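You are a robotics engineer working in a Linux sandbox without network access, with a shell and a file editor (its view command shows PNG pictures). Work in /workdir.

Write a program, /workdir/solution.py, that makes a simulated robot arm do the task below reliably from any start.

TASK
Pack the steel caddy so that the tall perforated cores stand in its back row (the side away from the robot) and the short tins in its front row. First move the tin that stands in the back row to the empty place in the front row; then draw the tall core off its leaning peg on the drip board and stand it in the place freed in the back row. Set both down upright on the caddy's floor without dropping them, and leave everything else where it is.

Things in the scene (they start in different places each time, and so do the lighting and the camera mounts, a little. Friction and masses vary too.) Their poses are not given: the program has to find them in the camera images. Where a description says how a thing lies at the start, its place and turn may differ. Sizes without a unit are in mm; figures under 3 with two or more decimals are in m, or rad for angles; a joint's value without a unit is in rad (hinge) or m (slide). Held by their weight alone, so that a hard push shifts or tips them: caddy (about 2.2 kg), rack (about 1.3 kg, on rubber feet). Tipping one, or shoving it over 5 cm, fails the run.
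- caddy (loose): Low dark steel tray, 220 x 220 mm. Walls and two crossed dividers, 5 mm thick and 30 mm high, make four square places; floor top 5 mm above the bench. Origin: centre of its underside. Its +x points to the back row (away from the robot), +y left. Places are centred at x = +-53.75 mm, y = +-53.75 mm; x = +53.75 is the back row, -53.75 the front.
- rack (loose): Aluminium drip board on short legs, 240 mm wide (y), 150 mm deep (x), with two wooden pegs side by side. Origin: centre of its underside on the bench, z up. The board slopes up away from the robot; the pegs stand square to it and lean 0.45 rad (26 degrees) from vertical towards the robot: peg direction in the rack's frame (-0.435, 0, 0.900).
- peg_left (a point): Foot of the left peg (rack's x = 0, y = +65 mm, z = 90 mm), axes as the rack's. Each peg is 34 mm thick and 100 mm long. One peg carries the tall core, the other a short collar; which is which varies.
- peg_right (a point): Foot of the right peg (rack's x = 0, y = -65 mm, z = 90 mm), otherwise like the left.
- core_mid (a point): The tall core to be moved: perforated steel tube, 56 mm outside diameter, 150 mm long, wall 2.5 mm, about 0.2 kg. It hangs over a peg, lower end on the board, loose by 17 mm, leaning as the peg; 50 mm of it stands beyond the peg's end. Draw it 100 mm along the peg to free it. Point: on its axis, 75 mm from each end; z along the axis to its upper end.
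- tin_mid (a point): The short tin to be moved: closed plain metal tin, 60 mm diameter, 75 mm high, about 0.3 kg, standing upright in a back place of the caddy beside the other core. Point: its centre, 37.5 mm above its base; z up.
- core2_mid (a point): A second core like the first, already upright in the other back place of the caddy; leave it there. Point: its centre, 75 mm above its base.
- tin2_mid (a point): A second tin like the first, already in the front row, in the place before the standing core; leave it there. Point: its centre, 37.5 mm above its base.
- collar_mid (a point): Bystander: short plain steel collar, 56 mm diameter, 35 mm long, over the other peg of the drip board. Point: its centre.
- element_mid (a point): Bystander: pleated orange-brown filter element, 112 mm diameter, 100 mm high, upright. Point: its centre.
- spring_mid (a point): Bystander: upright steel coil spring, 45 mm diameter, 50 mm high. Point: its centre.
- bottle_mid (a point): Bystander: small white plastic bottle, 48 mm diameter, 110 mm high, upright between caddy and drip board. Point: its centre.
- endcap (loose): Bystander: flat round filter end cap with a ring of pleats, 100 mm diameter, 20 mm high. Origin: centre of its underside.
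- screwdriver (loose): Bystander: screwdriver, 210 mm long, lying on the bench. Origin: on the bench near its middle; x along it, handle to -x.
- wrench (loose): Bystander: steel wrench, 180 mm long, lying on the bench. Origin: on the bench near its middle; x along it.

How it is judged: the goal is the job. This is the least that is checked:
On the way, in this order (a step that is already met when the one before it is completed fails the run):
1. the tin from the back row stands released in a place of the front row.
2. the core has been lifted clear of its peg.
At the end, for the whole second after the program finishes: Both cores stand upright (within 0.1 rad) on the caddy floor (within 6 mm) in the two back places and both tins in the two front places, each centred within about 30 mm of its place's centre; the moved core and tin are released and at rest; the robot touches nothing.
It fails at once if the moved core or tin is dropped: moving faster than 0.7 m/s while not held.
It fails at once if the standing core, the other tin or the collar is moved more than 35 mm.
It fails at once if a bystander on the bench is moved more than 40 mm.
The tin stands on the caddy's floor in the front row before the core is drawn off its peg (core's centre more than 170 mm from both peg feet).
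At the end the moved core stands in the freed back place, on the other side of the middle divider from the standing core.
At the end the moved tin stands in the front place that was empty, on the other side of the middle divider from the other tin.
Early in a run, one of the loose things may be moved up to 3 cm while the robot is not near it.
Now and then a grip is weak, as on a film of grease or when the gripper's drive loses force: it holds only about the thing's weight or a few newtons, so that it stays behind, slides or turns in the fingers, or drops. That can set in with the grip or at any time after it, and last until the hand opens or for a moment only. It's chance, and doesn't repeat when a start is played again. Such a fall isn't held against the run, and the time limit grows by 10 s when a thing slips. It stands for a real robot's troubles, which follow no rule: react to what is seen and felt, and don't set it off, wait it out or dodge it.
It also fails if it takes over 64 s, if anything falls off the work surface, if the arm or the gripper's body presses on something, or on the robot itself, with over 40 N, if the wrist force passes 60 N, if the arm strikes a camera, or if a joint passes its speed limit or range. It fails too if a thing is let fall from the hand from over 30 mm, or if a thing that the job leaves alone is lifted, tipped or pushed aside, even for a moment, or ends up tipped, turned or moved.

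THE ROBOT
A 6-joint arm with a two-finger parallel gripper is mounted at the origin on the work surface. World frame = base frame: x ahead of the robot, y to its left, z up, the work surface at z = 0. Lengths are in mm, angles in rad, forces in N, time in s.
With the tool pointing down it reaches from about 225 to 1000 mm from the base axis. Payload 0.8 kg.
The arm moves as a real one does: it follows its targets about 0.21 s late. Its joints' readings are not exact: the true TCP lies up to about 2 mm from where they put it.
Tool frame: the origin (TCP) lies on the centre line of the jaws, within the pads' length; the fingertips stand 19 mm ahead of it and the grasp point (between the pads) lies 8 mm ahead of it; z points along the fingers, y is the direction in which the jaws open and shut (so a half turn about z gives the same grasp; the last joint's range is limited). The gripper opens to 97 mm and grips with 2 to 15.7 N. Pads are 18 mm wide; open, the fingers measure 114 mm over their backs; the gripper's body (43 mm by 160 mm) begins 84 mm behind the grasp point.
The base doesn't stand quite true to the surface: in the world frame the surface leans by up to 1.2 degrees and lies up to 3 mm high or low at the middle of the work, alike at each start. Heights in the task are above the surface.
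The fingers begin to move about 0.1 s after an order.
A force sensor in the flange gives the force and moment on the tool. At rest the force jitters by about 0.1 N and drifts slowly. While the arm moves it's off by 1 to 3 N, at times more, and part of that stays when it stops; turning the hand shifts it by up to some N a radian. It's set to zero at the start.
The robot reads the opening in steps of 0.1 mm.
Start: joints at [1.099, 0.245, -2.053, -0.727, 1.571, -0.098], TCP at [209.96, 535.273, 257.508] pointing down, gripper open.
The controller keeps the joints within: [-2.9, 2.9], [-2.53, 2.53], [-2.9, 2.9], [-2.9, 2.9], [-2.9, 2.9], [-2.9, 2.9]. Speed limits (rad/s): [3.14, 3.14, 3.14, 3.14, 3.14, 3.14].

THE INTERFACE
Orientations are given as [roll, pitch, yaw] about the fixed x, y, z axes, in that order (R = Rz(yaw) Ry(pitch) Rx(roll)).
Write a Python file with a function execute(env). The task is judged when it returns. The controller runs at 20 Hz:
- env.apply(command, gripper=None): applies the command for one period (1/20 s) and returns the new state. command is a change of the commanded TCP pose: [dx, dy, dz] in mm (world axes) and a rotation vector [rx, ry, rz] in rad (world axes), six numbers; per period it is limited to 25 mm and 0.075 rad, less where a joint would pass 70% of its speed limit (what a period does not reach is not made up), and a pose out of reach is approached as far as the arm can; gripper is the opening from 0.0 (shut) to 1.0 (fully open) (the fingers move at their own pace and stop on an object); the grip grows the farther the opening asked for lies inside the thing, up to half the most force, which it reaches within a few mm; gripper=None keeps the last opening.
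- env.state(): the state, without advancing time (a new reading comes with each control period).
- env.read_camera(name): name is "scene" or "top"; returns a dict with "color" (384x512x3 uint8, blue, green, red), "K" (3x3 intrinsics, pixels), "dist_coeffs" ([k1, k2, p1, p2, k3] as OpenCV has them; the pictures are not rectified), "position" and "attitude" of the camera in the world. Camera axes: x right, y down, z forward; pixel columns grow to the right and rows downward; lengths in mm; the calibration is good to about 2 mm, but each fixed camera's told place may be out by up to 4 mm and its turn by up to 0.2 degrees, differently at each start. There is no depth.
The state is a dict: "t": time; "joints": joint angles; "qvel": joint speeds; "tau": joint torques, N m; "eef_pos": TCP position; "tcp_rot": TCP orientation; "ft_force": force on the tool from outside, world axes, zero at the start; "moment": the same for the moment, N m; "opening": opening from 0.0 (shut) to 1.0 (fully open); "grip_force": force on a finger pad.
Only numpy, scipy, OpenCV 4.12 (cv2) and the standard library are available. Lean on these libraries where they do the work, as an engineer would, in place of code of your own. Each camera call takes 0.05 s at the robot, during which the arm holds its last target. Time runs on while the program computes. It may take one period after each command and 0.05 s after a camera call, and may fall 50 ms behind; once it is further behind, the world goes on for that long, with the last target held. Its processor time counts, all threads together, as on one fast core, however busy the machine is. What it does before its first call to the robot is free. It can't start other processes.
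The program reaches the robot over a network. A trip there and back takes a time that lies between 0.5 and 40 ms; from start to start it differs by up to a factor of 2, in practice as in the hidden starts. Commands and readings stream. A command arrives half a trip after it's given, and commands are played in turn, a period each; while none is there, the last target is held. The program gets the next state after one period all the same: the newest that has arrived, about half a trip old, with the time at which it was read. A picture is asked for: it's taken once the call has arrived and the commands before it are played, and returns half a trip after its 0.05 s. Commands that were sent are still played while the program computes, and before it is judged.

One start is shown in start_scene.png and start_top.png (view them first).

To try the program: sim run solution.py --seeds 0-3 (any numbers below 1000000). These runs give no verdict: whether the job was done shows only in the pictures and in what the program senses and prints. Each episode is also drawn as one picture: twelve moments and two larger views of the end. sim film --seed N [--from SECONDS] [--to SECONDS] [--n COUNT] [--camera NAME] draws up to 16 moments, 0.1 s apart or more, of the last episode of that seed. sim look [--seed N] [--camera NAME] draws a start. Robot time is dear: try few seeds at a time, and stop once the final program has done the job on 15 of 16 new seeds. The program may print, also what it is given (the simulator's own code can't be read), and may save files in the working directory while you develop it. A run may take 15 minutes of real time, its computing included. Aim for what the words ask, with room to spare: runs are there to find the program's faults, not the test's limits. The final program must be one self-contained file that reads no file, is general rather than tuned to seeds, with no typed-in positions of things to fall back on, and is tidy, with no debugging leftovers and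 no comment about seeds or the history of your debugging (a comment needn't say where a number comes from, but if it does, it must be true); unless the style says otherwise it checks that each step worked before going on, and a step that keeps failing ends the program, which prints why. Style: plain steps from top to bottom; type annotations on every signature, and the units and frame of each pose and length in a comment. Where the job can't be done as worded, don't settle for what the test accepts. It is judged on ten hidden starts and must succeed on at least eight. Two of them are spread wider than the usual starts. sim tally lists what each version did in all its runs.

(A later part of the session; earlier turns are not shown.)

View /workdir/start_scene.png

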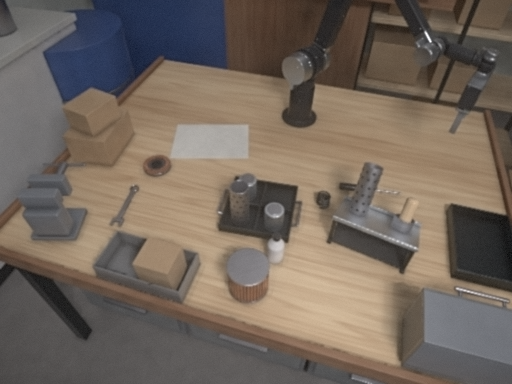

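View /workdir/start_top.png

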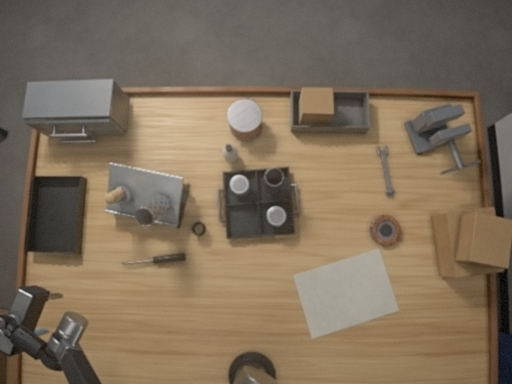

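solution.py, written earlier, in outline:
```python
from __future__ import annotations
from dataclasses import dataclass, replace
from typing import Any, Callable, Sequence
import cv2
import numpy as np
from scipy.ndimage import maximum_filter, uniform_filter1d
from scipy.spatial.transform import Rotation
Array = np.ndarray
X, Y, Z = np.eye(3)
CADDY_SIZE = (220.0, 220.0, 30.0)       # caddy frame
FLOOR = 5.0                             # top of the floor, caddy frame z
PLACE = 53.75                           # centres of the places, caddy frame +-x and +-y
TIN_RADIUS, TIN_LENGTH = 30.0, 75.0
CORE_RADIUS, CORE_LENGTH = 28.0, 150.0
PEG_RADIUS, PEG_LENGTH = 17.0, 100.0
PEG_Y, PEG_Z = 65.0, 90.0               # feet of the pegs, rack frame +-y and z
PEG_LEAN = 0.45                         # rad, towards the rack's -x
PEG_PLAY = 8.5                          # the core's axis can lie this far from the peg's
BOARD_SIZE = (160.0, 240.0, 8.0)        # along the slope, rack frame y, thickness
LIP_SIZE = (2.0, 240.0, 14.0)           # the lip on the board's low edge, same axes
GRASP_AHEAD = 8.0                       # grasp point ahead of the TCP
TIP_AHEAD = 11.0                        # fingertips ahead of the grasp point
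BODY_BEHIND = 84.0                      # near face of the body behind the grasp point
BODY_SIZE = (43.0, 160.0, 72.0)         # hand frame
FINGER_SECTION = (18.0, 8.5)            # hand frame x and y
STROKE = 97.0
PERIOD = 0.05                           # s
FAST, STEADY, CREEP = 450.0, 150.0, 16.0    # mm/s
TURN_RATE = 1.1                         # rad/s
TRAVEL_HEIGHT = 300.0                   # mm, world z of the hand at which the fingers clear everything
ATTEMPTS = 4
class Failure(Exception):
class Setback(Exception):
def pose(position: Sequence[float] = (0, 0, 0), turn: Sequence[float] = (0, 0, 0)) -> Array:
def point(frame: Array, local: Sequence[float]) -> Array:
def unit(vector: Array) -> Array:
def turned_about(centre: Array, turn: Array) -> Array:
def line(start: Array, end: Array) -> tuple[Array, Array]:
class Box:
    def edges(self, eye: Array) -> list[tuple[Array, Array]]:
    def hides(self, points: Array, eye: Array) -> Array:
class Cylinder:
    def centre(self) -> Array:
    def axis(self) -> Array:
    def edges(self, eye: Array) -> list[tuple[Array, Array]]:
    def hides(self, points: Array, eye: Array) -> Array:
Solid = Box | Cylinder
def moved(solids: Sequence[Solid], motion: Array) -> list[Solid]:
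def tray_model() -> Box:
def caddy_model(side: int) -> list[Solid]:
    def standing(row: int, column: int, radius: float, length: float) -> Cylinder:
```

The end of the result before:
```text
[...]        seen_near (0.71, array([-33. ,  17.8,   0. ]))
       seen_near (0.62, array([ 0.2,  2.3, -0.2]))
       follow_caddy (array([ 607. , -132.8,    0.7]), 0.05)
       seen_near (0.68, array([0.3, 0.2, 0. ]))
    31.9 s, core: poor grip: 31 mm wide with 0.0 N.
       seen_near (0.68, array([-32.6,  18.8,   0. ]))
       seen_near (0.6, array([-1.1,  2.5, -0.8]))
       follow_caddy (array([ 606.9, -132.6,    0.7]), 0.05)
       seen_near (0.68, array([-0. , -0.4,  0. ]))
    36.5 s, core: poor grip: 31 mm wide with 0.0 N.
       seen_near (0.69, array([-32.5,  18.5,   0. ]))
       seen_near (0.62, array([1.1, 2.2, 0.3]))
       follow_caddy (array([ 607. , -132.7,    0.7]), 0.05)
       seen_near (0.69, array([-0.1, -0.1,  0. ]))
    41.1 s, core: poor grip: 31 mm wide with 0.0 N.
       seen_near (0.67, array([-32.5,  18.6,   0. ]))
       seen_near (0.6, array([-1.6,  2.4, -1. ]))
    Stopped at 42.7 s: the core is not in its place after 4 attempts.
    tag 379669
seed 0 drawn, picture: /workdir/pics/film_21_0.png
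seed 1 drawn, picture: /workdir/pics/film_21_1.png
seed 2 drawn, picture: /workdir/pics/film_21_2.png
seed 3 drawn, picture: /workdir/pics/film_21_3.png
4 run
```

View /workdir/pics/film_21_3.png

```bash
cd /workdir; cat > lg.py <<'E'
import pickle,sys,numpy as np
np.set_printoptions(precision=1,suppress=True,linewidth=200)
log,sh=pickle.load(open(f'data/r{sys.argv[1]}.pkl','rb'))
for st,c,g in log[::int(sys.argv[4]) if len(sys.argv)>4 else 1]:
    if float(sys.argv[2])<=st['t']<=float(sys.argv[3]): print(f"{st['t']:.2f}",st['eef_pos'],st['ft_force'],st['moment']*100,round(st['opening']*97,1),round(st['grip_force'],1),round(g*97))
E
python3 lg.py 366391 7 9; echo; python3 lg.py 379669 7.3 9; echo;  python3 lg.py 379669 21 26.5 2
cat > t5.py <<'E'
from solution import *
import pickle,glob,sys
np.set_printoptions(precision=1,suppress=True,linewidth=200)
def draw(v,solids,others=(),c=None,s=4,w=60,h=55):
    c=v.project(solids[0].frame[:3,3]+Z*30) if c is None else c
    x0,y0=int(c[0]-w),int(c[1]-h)
    im=cv2.warpAffine((255*(v.colour/255)**.7).astype(np.uint8),np.array([[s,0,-x0*s],[0,s,-y0*s]],float),(2*w*s,2*h*s),flags=cv2.INTER_CUBIC)
    if solids:
      for p in v.project(v.outline(solids,others)[0]):
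        cv2.circle(im,tuple(np.round((p-(x0,y0))*s).astype(int)),1,(0,0,255),-1)
    return im
def hp(st): return pose(st['eef_pos'],Rotation.from_euler('xyz',st['tcp_rot']).as_rotvec())@pose(8*Z)
if __name__=='__main__':
  T=[]
  for f in (371413,356675,366391,379669):
    log,sh=pickle.load(open(f'data/r{f}.pkl','rb'))
    for n,r,st in sh[2:4]:
        v=View(r,np.zeros(3));S=moved(hand_model(97),hp(st));a,b=v.axes.T[:2]
        m=search([v],S,(),grid((a,14,1),(b,14,1)));m=refine([v],moved(S,m),(),(a,b))@m
        print(n,score([v],moved(S,m)),m[:3,3]@v.axes)
        T.append(draw(v,moved(S,m),c=v.project(point(hp(st),-60*Z)),s=4))
  cv2.imwrite('pics/f0.png',np.vstack([np.hstack(T[:4]),np.hstack(T[4:])]))
E
python3 t5.py
```

View /workdir/pics/f0.png

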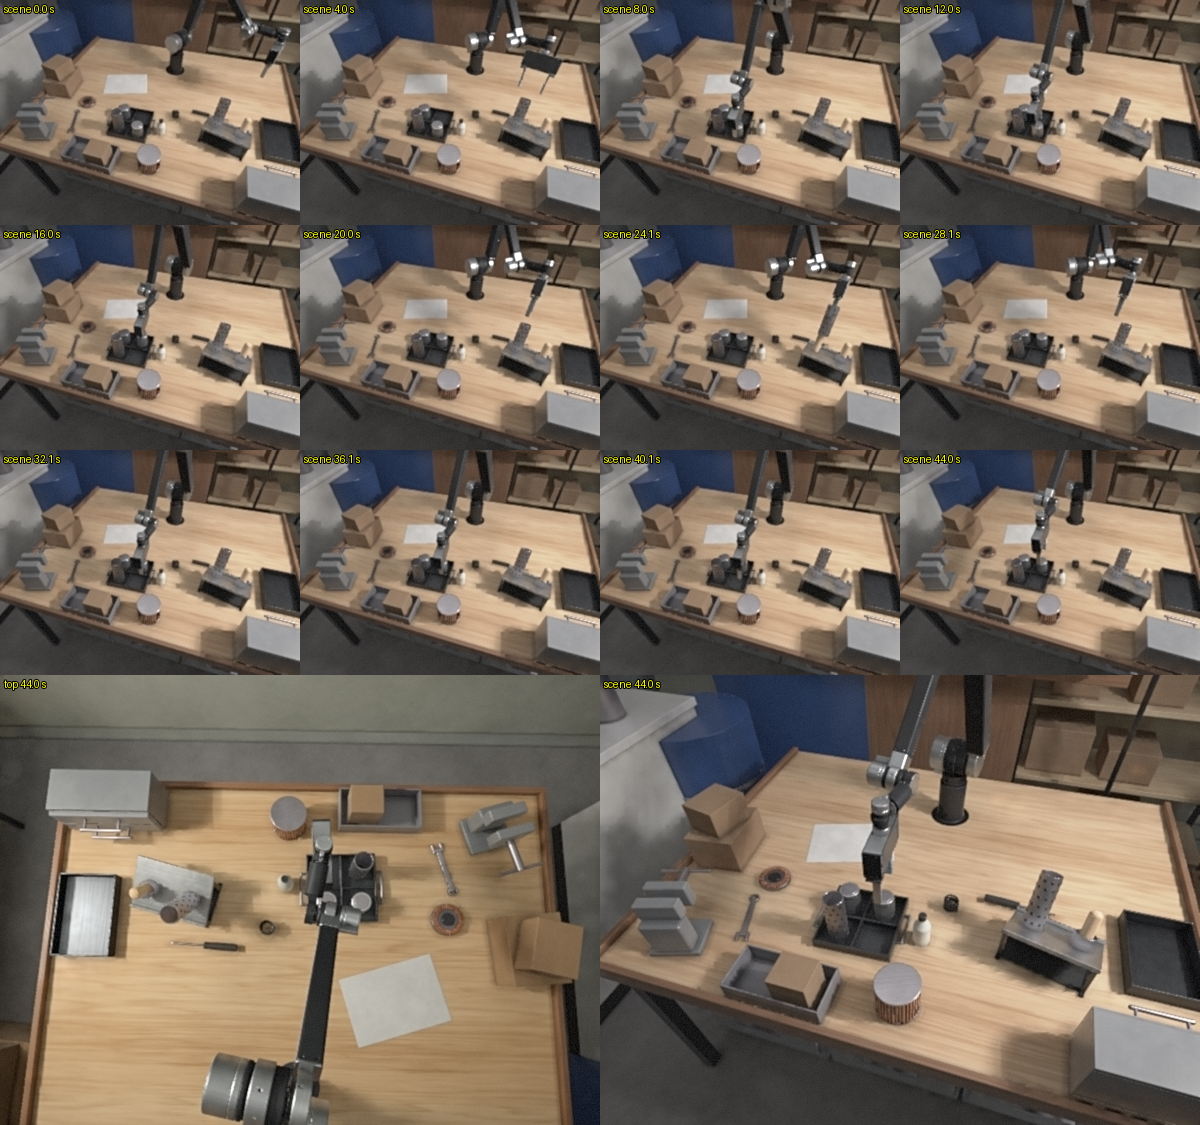

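```text
7.02 [ 649.4 -141.4   93.5] [ 0.7 -0.1  0.2] [-1.6  1.4 -1.1] 97.0 0.0 97
7.07 [ 649.5 -140.9   86.2] [-0.2  0.1 -0.1] [-1.3 -1.4 -1.3] 97.0 0.0 97
7.12 [ 649.5 -140.5   79.2] [1.4 0.5 0.5] [-0.2 -0.4 -0.2] 97.0 0.0 97
7.17 [ 649.3 -140.1   73. ] [ 0.6 -0.   0.2] [-0.4 -0.8 -0.8] 97.0 0.0 97
7.22 [ 649.2 -139.8   68.2] [ 0.1  0.3 -0.3] [ 0.2 -0.6  1.7] 97.0 0.0 97
7.27 [ 649.2 -139.6   65.1] [-0.2 -0.3  0.6] [ 0.8 -0.9  1.3] 97.0 0.0 97
7.32 [ 649.3 -139.5   63.4] [-0.9 -0.3 -0.2] [-1.   0.6 -0.7] 97.0 0.0 97
7.37 [ 649.6 -139.4   62.6] [-0.1  0.7  0. ] [ 0.  -0.6  1.2] 97.0 0.0 97
7.42 [ 649.8 -139.4   62.3] [ 0.4  0.3 -0.1] [-1.2 -1.   1.3] 97.0 0.0 97
7.47 [ 649.9 -139.4   62.1] [0.1 0.4 0.1] [-2.7  1.2  0.8] 97.0 0.0 35
7.52 [ 650.  -139.4   62.1] [ 0.1  0.4 -0.2] [0.5 1.6 0.3] 97.0 0.0 35
7.57 [ 650.  -139.4   62. ] [-0.2  0.4  0.2] [ 0.4 -0.6  0.8] 95.9 0.0 35
7.62 [ 650.1 -139.4   61.9] [0.  0.  0.1] [-1.9  1.6 -0.9] 91.0 0.0 35
7.67 [ 650.1 -139.4   61.8] [-0.   0.3  0. ] [0.1 0.2 0.9] 84.4 0.0 35
7.72 [ 650.  -139.4   61.7] [ 0.1  0.2 -0.4] [-0.4  1.   0.8] 77.3 0.0 35
7.77 [ 650.  -139.4   61.6] [-0.1  0.2 -0.2] [0.2 0.3 0.3] 70.0 0.0 35
7.82 [ 649.9 -139.4   61.4] [-0.7  0.6 -0.1] [ 6.8 11.2 -2.1] 62.5 0.2 35
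7.87 [ 649.9 -139.4   61.4] [-0.1  0.4  0.6] [ 1.2 -2.7 -0. ] 59.1 7.8 35
7.92 [ 649.9 -139.4   61.4] [-0.2  0.2  0.9] [ 2.8  8.5 -0.3] 59.1 7.9 35
7.97 [ 649.9 -139.4   61.4] [0.2 0.3 0.9] [ 3.   8.2 -1.6] 59.1 7.8 35
8.02 [ 649.9 -139.4   61.4] [-0.1  0.1  0.9] [2.6 6.9 0.6] 59.1 7.9 35
8.07 [ 649.9 -139.4   61.4] [0.  0.5 0.7] [2.6 6.8 1.3] 59.1 7.3 35
8.12 [ 649.9 -139.4   61.4] [0.7 0.3 1.2] [-1.4 -5.8  1. ] 59.1 7.2 35
8.17 [ 648.8 -139.1   61.2] [ 0.7 -0.8 -1.6] [-0.2 -2.8  0. ] 59.1 7.1 35
8.22 [ 647.9 -138.8   63.5] [ 0.1 -0.3 -1.8] [-0.7 -6.5  0.8] 59.1 7.1 35
8.27 [ 647.7 -138.7   68.7] [-0.1 -0.3 -1.9] [-2.  -7.7  0.6] 59.1 7.1 35
8.32 [ 647.6 -138.7   75.5] [ 0.9 -0.1 -1.3] [-2.4 -7.   1.2] 59.1 7.1 35
8.37 [ 647.5 -138.6   83. ] [ 0.3 -0.1 -0.7] [-1.8 -6.2 -0.3] 59.1 7.1 35
8.42 [ 647.2 -138.6   90.3] [ 1.7 -0.9 -1. ] [-3.1 -6.1  0.4] 59.0 7.1 35
8.47 [ 647.  -138.5   96.6] [ 1.3 -1.  -0.7] [-1.2 -3.9  0.4] 58.7 7.1 35
8.52 [ 647.3 -138.6  101.7] [-0.3 -0.7  0.2] [-0.8  2.9 -0.1] 49.4 0.0 35
8.57 [ 648.  -138.8  105.3] [ 0.2 -0.4 -0.4] [ 0.  -0.1 -0.3] 40.0 0.0 35
8.62 [ 648.5 -138.9  107.6] [-0.1 -0.6 -0.5] [ 0.1 -1.1 -1.6] 36.7 0.0 97
8.67 [ 648.8 -139.   108.8] [ 0.5 -0.1  0.1] [-0.6 -1.4  1.7] 35.6 0.0 97
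8.72 [ 648.9 -139.1  109.4] [ 0.2 -0.2 -0.6] [ 1.3  1.6 -0.7] 36.5 0.0 97
8.77 [ 649.  -139.1  109.7] [ 0.  -0.3 -0.7] [0.5 0.1 0.5] 41.4 0.0 97
8.82 [ 649.1 -139.1  109.9] [ 0.6 -0.6 -0.4] [-1.3  1.4 -1. ] 48.0 0.0 97
8.87 [ 649.2 -139.2  110.1] [ 0.5 -0.1  0.1] [-0.3  0.7 -1.5] 55.1 0.0 97
8.92 [ 649.3 -139.2  110.2] [ 0.5 -0.4 -0.5] [-1.7  0.1  1. ] 62.4 0.0 97
8.97 [ 649.4 -139.2  110.4] [ 0.5 -0.1 -0.7] [-0.7  1.3 -0.9] 69.7 0.0 97

7.31 [661.2 -76.2 103.8] [-1.2 -0.5 -1.5] [-0.6  1.  -0.1] 97.0 0.0 97
7.36 [661.3 -75.6  96.4] [-0.9 -0.3 -0.8] [-3.   3.2 -0.6] 97.0 0.0 97
7.41 [661.3 -75.2  89.1] [-0.5  0.3 -1.4] [ 0.5  2.  -0.3] 97.0 0.0 97
7.46 [661.2 -74.8  82. ] [-0.8  0.2 -0.7] [-1.   0.9  0.8] 97.0 0.0 97
7.51 [661.  -74.5  75.9] [ 0.3  0.1 -1.4] [-0.3 -0.4  1.4] 97.0 0.0 97
7.56 [660.8 -74.2  71.2] [ 0.  -0.5 -1.2] [-1.6 -0.4 -0.4] 97.0 0.0 97
7.61 [660.8 -74.1  68.2] [-1.   0.  -0.5] [-0.7  1.6 -1. ] 97.0 0.0 97
7.66 [661.  -74.   66.6] [-0.7 -0.1 -0.6] [-0.1  0.2  2.1] 97.0 0.0 97
7.71 [661.2 -73.9  65.9] [-0.6  0.2 -0.2] [ 0.1 -0.6  1.1] 97.0 0.0 97
7.76 [661.4 -73.9  65.6] [-0.8  0.1 -0.4] [-0.4  2.9  1.1] 97.0 0.0 97
7.81 [661.6 -73.9  65.4] [-1.  -0.1 -0.5] [ 0.4 -0.3  0.1] 97.0 0.0 35
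7.86 [661.7 -73.9  65.4] [-0.9  0.1 -0.4] [1.3 1.3 0.7] 97.0 0.0 35
7.91 [661.7 -73.9  65.3] [-0.6  0.  -0.5] [1.3 0.4 1.6] 95.3 0.0 35
7.96 [661.7 -73.9  65.2] [-0.6 -0.  -0.5] [0.1 1.8 1.8] 90.0 0.0 35
8.01 [661.7 -73.9  65.1] [-0.6  0.  -0.5] [-1.1  1.2  0.6] 83.3 0.0 35
8.06 [661.7 -73.9  65. ] [-0.5  0.1 -0.3] [ 0.6  0.5 -1. ] 76.1 0.0 35
8.11 [661.5 -73.9  64.8] [-1.7  0.   0.3] [ 1.6 16.5 -1.6] 68.7 0.2 35
8.16 [661.5 -73.9  64.7] [-1.2 -0.3 -0.8] [-2.   8.8  1. ] 61.4 0.2 35
8.21 [661.6 -73.8  64.7] [-1.2  0.1 -0.5] [ 7.5 13.8  1.4] 59.1 7.9 35
8.26 [661.6 -73.8  64.7] [-1.2  0.4  0.4] [ 8.2 11.2  1.1] 59.1 7.9 35
8.31 [661.6 -73.8  64.7] [-1.   0.2  0.2] [ 6.5 11.   0.6] 59.1 7.9 35
8.36 [661.6 -73.9  64.7] [-0.9  0.2  0.2] [ 3.6 11.3 -0. ] 59.1 7.9 35
8.41 [661.6 -73.8  64.7] [-0.6 -0.   0.2] [ 4.9 11.6 -1.9] 59.1 7.9 35
8.46 [661.5 -73.8  64.7] [ 0.8 -0.2  1.7] [ -1.8 -20.8   0.2] 59.1 7.8 35
8.51 [660.2 -73.6  64.8] [ 0.1 -0.3 -3.7] [-2.4 -3.   1.2] 59.1 7.8 35
8.56 [659.  -73.4  67.1] [ 0.2  0.  -5. ] [ 0.7 -0.1  2. ] 59.1 7.8 35
8.61 [658.8 -73.3  72.4] [-0.1 -0.1 -4.5] [-2.7 -3.8 -0. ] 59.1 7.9 35
8.66 [658.6 -73.3  79.3] [-0.6  0.8 -3.7] [-1.  -3.8  1.1] 59.1 7.9 35
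8.71 [658.4 -73.2  86.8] [-0.3  0.4 -4.1] [-2.1 -1.2  2. ] 59.0 7.8 35
8.76 [658.2 -73.2  94. ] [-0.5  0.3 -3.8] [-2.8 -2.3  0.8] 58.9 7.8 35
8.81 [658.1 -73.2 100.2] [-1.5  0.1  1.7] [ 2.9 29.5 -1. ] 54.7 1.2 35
8.86 [659.2 -73.4 105.8] [-1. -0. -1.] [-1.7  2.3  0.8] 42.3 0.0 35
8.91 [660.1 -73.6 109.7] [-0.9 -0.3 -0.6] [-0.3 -0.3 -0.6] 37.6 0.0 97
8.96 [660.6 -73.7 111.8] [ 0.1  0.  -0.7] [-0.1 -0.1 -1.2] 35.9 0.0 97

21.03 [484.  344.8 246.5] [-0.5  0.1 -0. ] [ 2.8 20.  -0.5] 97.0 0.0 97
21.13 [490.3 343.2 232.9] [0.5 0.3 0.4] [ 4.1 20.3 -0.2] 97.0 0.0 97
21.23 [496.5 341.5 219.2] [-0.   0.8 -0.2] [ 5.  21.2 -0.2] 97.0 0.0 97
21.33 [501.9 339.4 205.1] [-0.4  0.5 -1.9] [ 4.1 18.1 -0.1] 97.0 0.0 97
21.43 [505.7 337.3 193.8] [-0.5  1.  -0.5] [ 4.6 20.5 -0.8] 97.0 0.0 97
21.53 [508.1 335.6 188.5] [-0.7 -0.  -0.5] [ 4.8 19.  -0.8] 97.0 0.0 97
21.63 [509.4 334.6 187.1] [-0.7 -0.1 -0.2] [ 7.1 21.7 -0.9] 97.0 0.0 97
21.73 [510.  334.  186.8] [0.  0.1 0.3] [ 4.  20.4  0.1] 97.0 0.0 97
21.83 [510.2 333.6 186.5] [-0.5 -0.   0.6] [ 6.1 19.9  1.3] 97.0 0.0 97
21.93 [509.8 333.  185.7] [-0.4 -0.   0.4] [ 4.2 19.5  0.6] 97.0 0.0 97
22.03 [509.6 332.8 185.3] [-0.2  0.3 -0.3] [ 4.1 19.3 -0.1] 97.0 0.0 31
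22.13 [509.5 332.7 185.1] [-0.2  0.  -0.4] [ 5.7 19.   0.2] 90.0 0.0 31
22.23 [509.5 332.6 185. ] [-0.2 -0.1 -0.1] [ 2.8 20.6 -0.4] 76.1 0.0 31
22.33 [509.4 332.6 184.9] [-0.4  0.1  0. ] [ 4.2 22.4 -0.1] 61.4 0.2 31
22.43 [509.2 332.7 184.7] [-1.6  0.1  0.5] [ 7.1 38.6  0.1] 54.9 7.8 31
22.53 [509.2 332.7 184.7] [-1.2 -0.  -0. ] [ 7.9 37.5  0.5] 54.9 7.8 31
22.63 [508.9 332.5 184.3] [-0.5  0.5 -0. ] [11.4 31.8  2.2] 54.8 4.4 31
22.73 [506.4 331.1 187.5] [-0.   0.3 -1. ] [10.3 40.7  0.6] 54.8 4.1 31
22.83 [502.5 332.  200. ] [-0.9 -0.6 -1.8] [ 9.1 43.3  0.5] 54.8 4.1 31
22.93 [497.6 333.7 214.2] [ 0.7 -0.5 -1.5] [10.  33.1 -1.4] 54.8 7.8 31
23.03 [491.9 335.  227.6] [ 1.1 -0.4 -1.8] [ 7.2 35.2 -0.4] 54.8 7.8 31
23.13 [485.5 336.  240.4] [ 0.   0.2 -2. ] [ 9.4 37.3  0.8] 54.8 7.8 31
23.23 [478.7 336.6 252.7] [ 0.4  0.7 -1.8] [ 9.9 34.9 -0.3] 54.8 7.8 31
23.33 [471.8 337.1 264.7] [ 0.8 -1.5 -2.4] [ 8.  38.8 -0.4] 54.8 7.8 31
23.43 [467.  338.5 277.2] [ 0.4  0.  -2.3] [ 7.9 38.1  0.6] 54.8 7.8 31
23.53 [464.7 340.1 286.1] [-0.2 -0.1 -2.3] [ 8.1 36.3  1.8] 54.8 7.8 31
23.63 [464.  341.7 290.7] [ 0.3 -0.1 -1.8] [10.3 34.7 -0.1] 54.8 7.8 31
23.73 [463.8 342.7 292.5] [-0.1  0.4 -1.8] [10.1 36.6  0.5] 54.8 7.8 31
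23.90 [463.7 343.6 294. ] [-0.3  0.2 -1.6] [ 8.4 36.8  0.7] 54.8 7.8 31
24.00 [463.9 343.8 294.4] [-0.6 -0.3 -2.8] [ 5.3 46.3 -2.2] 54.8 7.8 31
24.10 [466.9 345.8 293.2] [-0.6  0.7 -1.4] [ 8.8 38.2  1.4] 54.8 7.8 31
24.20 [472.7 346.5 283.6] [ 0.   0.2 -1.6] [10.5 35.6  0.4] 54.8 7.8 31
24.30 [478.2 345.5 270.3] [-0.6  0.3 -2. ] [ 7.1 38.6  0.1] 54.8 7.8 31
24.40 [483.8 344.3 256.7] [-0.8 -0.1 -1.9] [ 7.6 38.7 -0.7] 54.8 7.8 31
24.50 [489.5 342.9 242.9] [-0.8  0.2 -0.9] [ 8.1 37.6  1.7] 54.8 7.8 31
24.60 [494.4 341.5 230.2] [ 0.2 -0.3 -1. ] [ 8.9 36.7  1.4] 54.8 7.8 31
24.70 [496.8 339.7 221. ] [ 0.8 -1.4 -1.8] [ 7.6 38.6  1.3] 54.8 7.8 31
24.80 [497.7 337.9 216.3] [-0.2 -0.1 -2.5] [ 8.6 37.6 -0.3] 54.8 7.8 31
24.90 [498.1 336.8 214.5] [-0.2  0.2 -1.9] [ 7.7 36.7  0.2] 54.8 7.8 31
25.00 [498.3 336.2 213.6] [-0.4  0.7 -1.9] [ 8.1 38.6 -0. ] 54.8 7.8 31
25.10 [498.4 335.8 213. ] [-0.4  0.8 -1.7] [ 9.6 38.   1.6] 54.8 7.8 31
25.20 [498.4 335.6 212.5] [-0.6  0.7 -1.6] [ 8.9 36.8  0.8] 54.8 7.8 31
25.30 [498.7 335.4 211.6] [-0.2  0.3 -1.7] [ 9.3 36.   0.7] 54.8 7.8 31
25.40 [499.1 335.2 210.1] [-0.4  0.3 -1.8] [ 8.  37.5 -0.2] 54.8 7.8 31
25.50 [499.7 335.1 208.6] [-0.5 -0.1 -2.1] [ 9.5 37.   0.8] 54.8 7.8 31
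25.60 [500.2 334.9 207.1] [-0.3 -0.2 -2.3] [ 8.  36.7  0.8] 54.8 7.8 31
25.70 [500.8 334.7 205.5] [-0.4 -0.7 -1.7] [ 9.6 36.8 -0.6] 54.8 7.8 31
25.80 [501.3 334.5 204. ] [-0.1  0.2 -1.5] [ 8.8 35.8 -1.2] 54.8 7.8 31
25.90 [501.9 334.3 202.5] [-0.2 -0.4 -1.4] [ 9.5 37.2  0.2] 54.8 7.8 31
26.00 [502.4 334.5 201.3] [-3.5  1.   2.9] [ 6.4 70.1 -4.1] 54.8 7.9 31
26.10 [502.9 334.8 201.2] [-5.7  0.2  7.7] [-15.8  72.1 -11.6] 54.9 7.9 97
26.20 [502.8 334.6 200.8] [-1.6 -0.6 -1.3] [-1.9 47.7 -1.2] 56.6 0.7 97
26.30 [502.7 334.5 200.5] [-0.6  0.4 -0.9] [ 5.5 23.3  2.2] 68.6 0.0 97
26.40 [502.5 334.3 200.1] [-0.3  0.1 -0.2] [ 4.7 19.6  0.8] 83.2 0.0 97
26.50 [502.4 334.2 199.9] [-0.3  0.4 -0.3] [ 4.7 19.8 -1. ] 94.8 0.0 97
top 0.7010536509053955 [-5.5 -0.5  0. ]
scene 0.8710667536753057 [ 3.8 -8.4  0. ]
top 0.6798039452446692 [-7.5  3.2  0. ]
scene 0.768402775626812 [ 1.  -2.4  0. ]
top 0.7534366846025733 [-5.4 -1.   0. ]
scene 0.8311834214556274 [ 3.9 -2.   0. ]
top 0.7656880848386189 [-3.3  4.8 -0. ]
scene 0.8012389170921896 [ 1.7 -2.1 -0. ]
```

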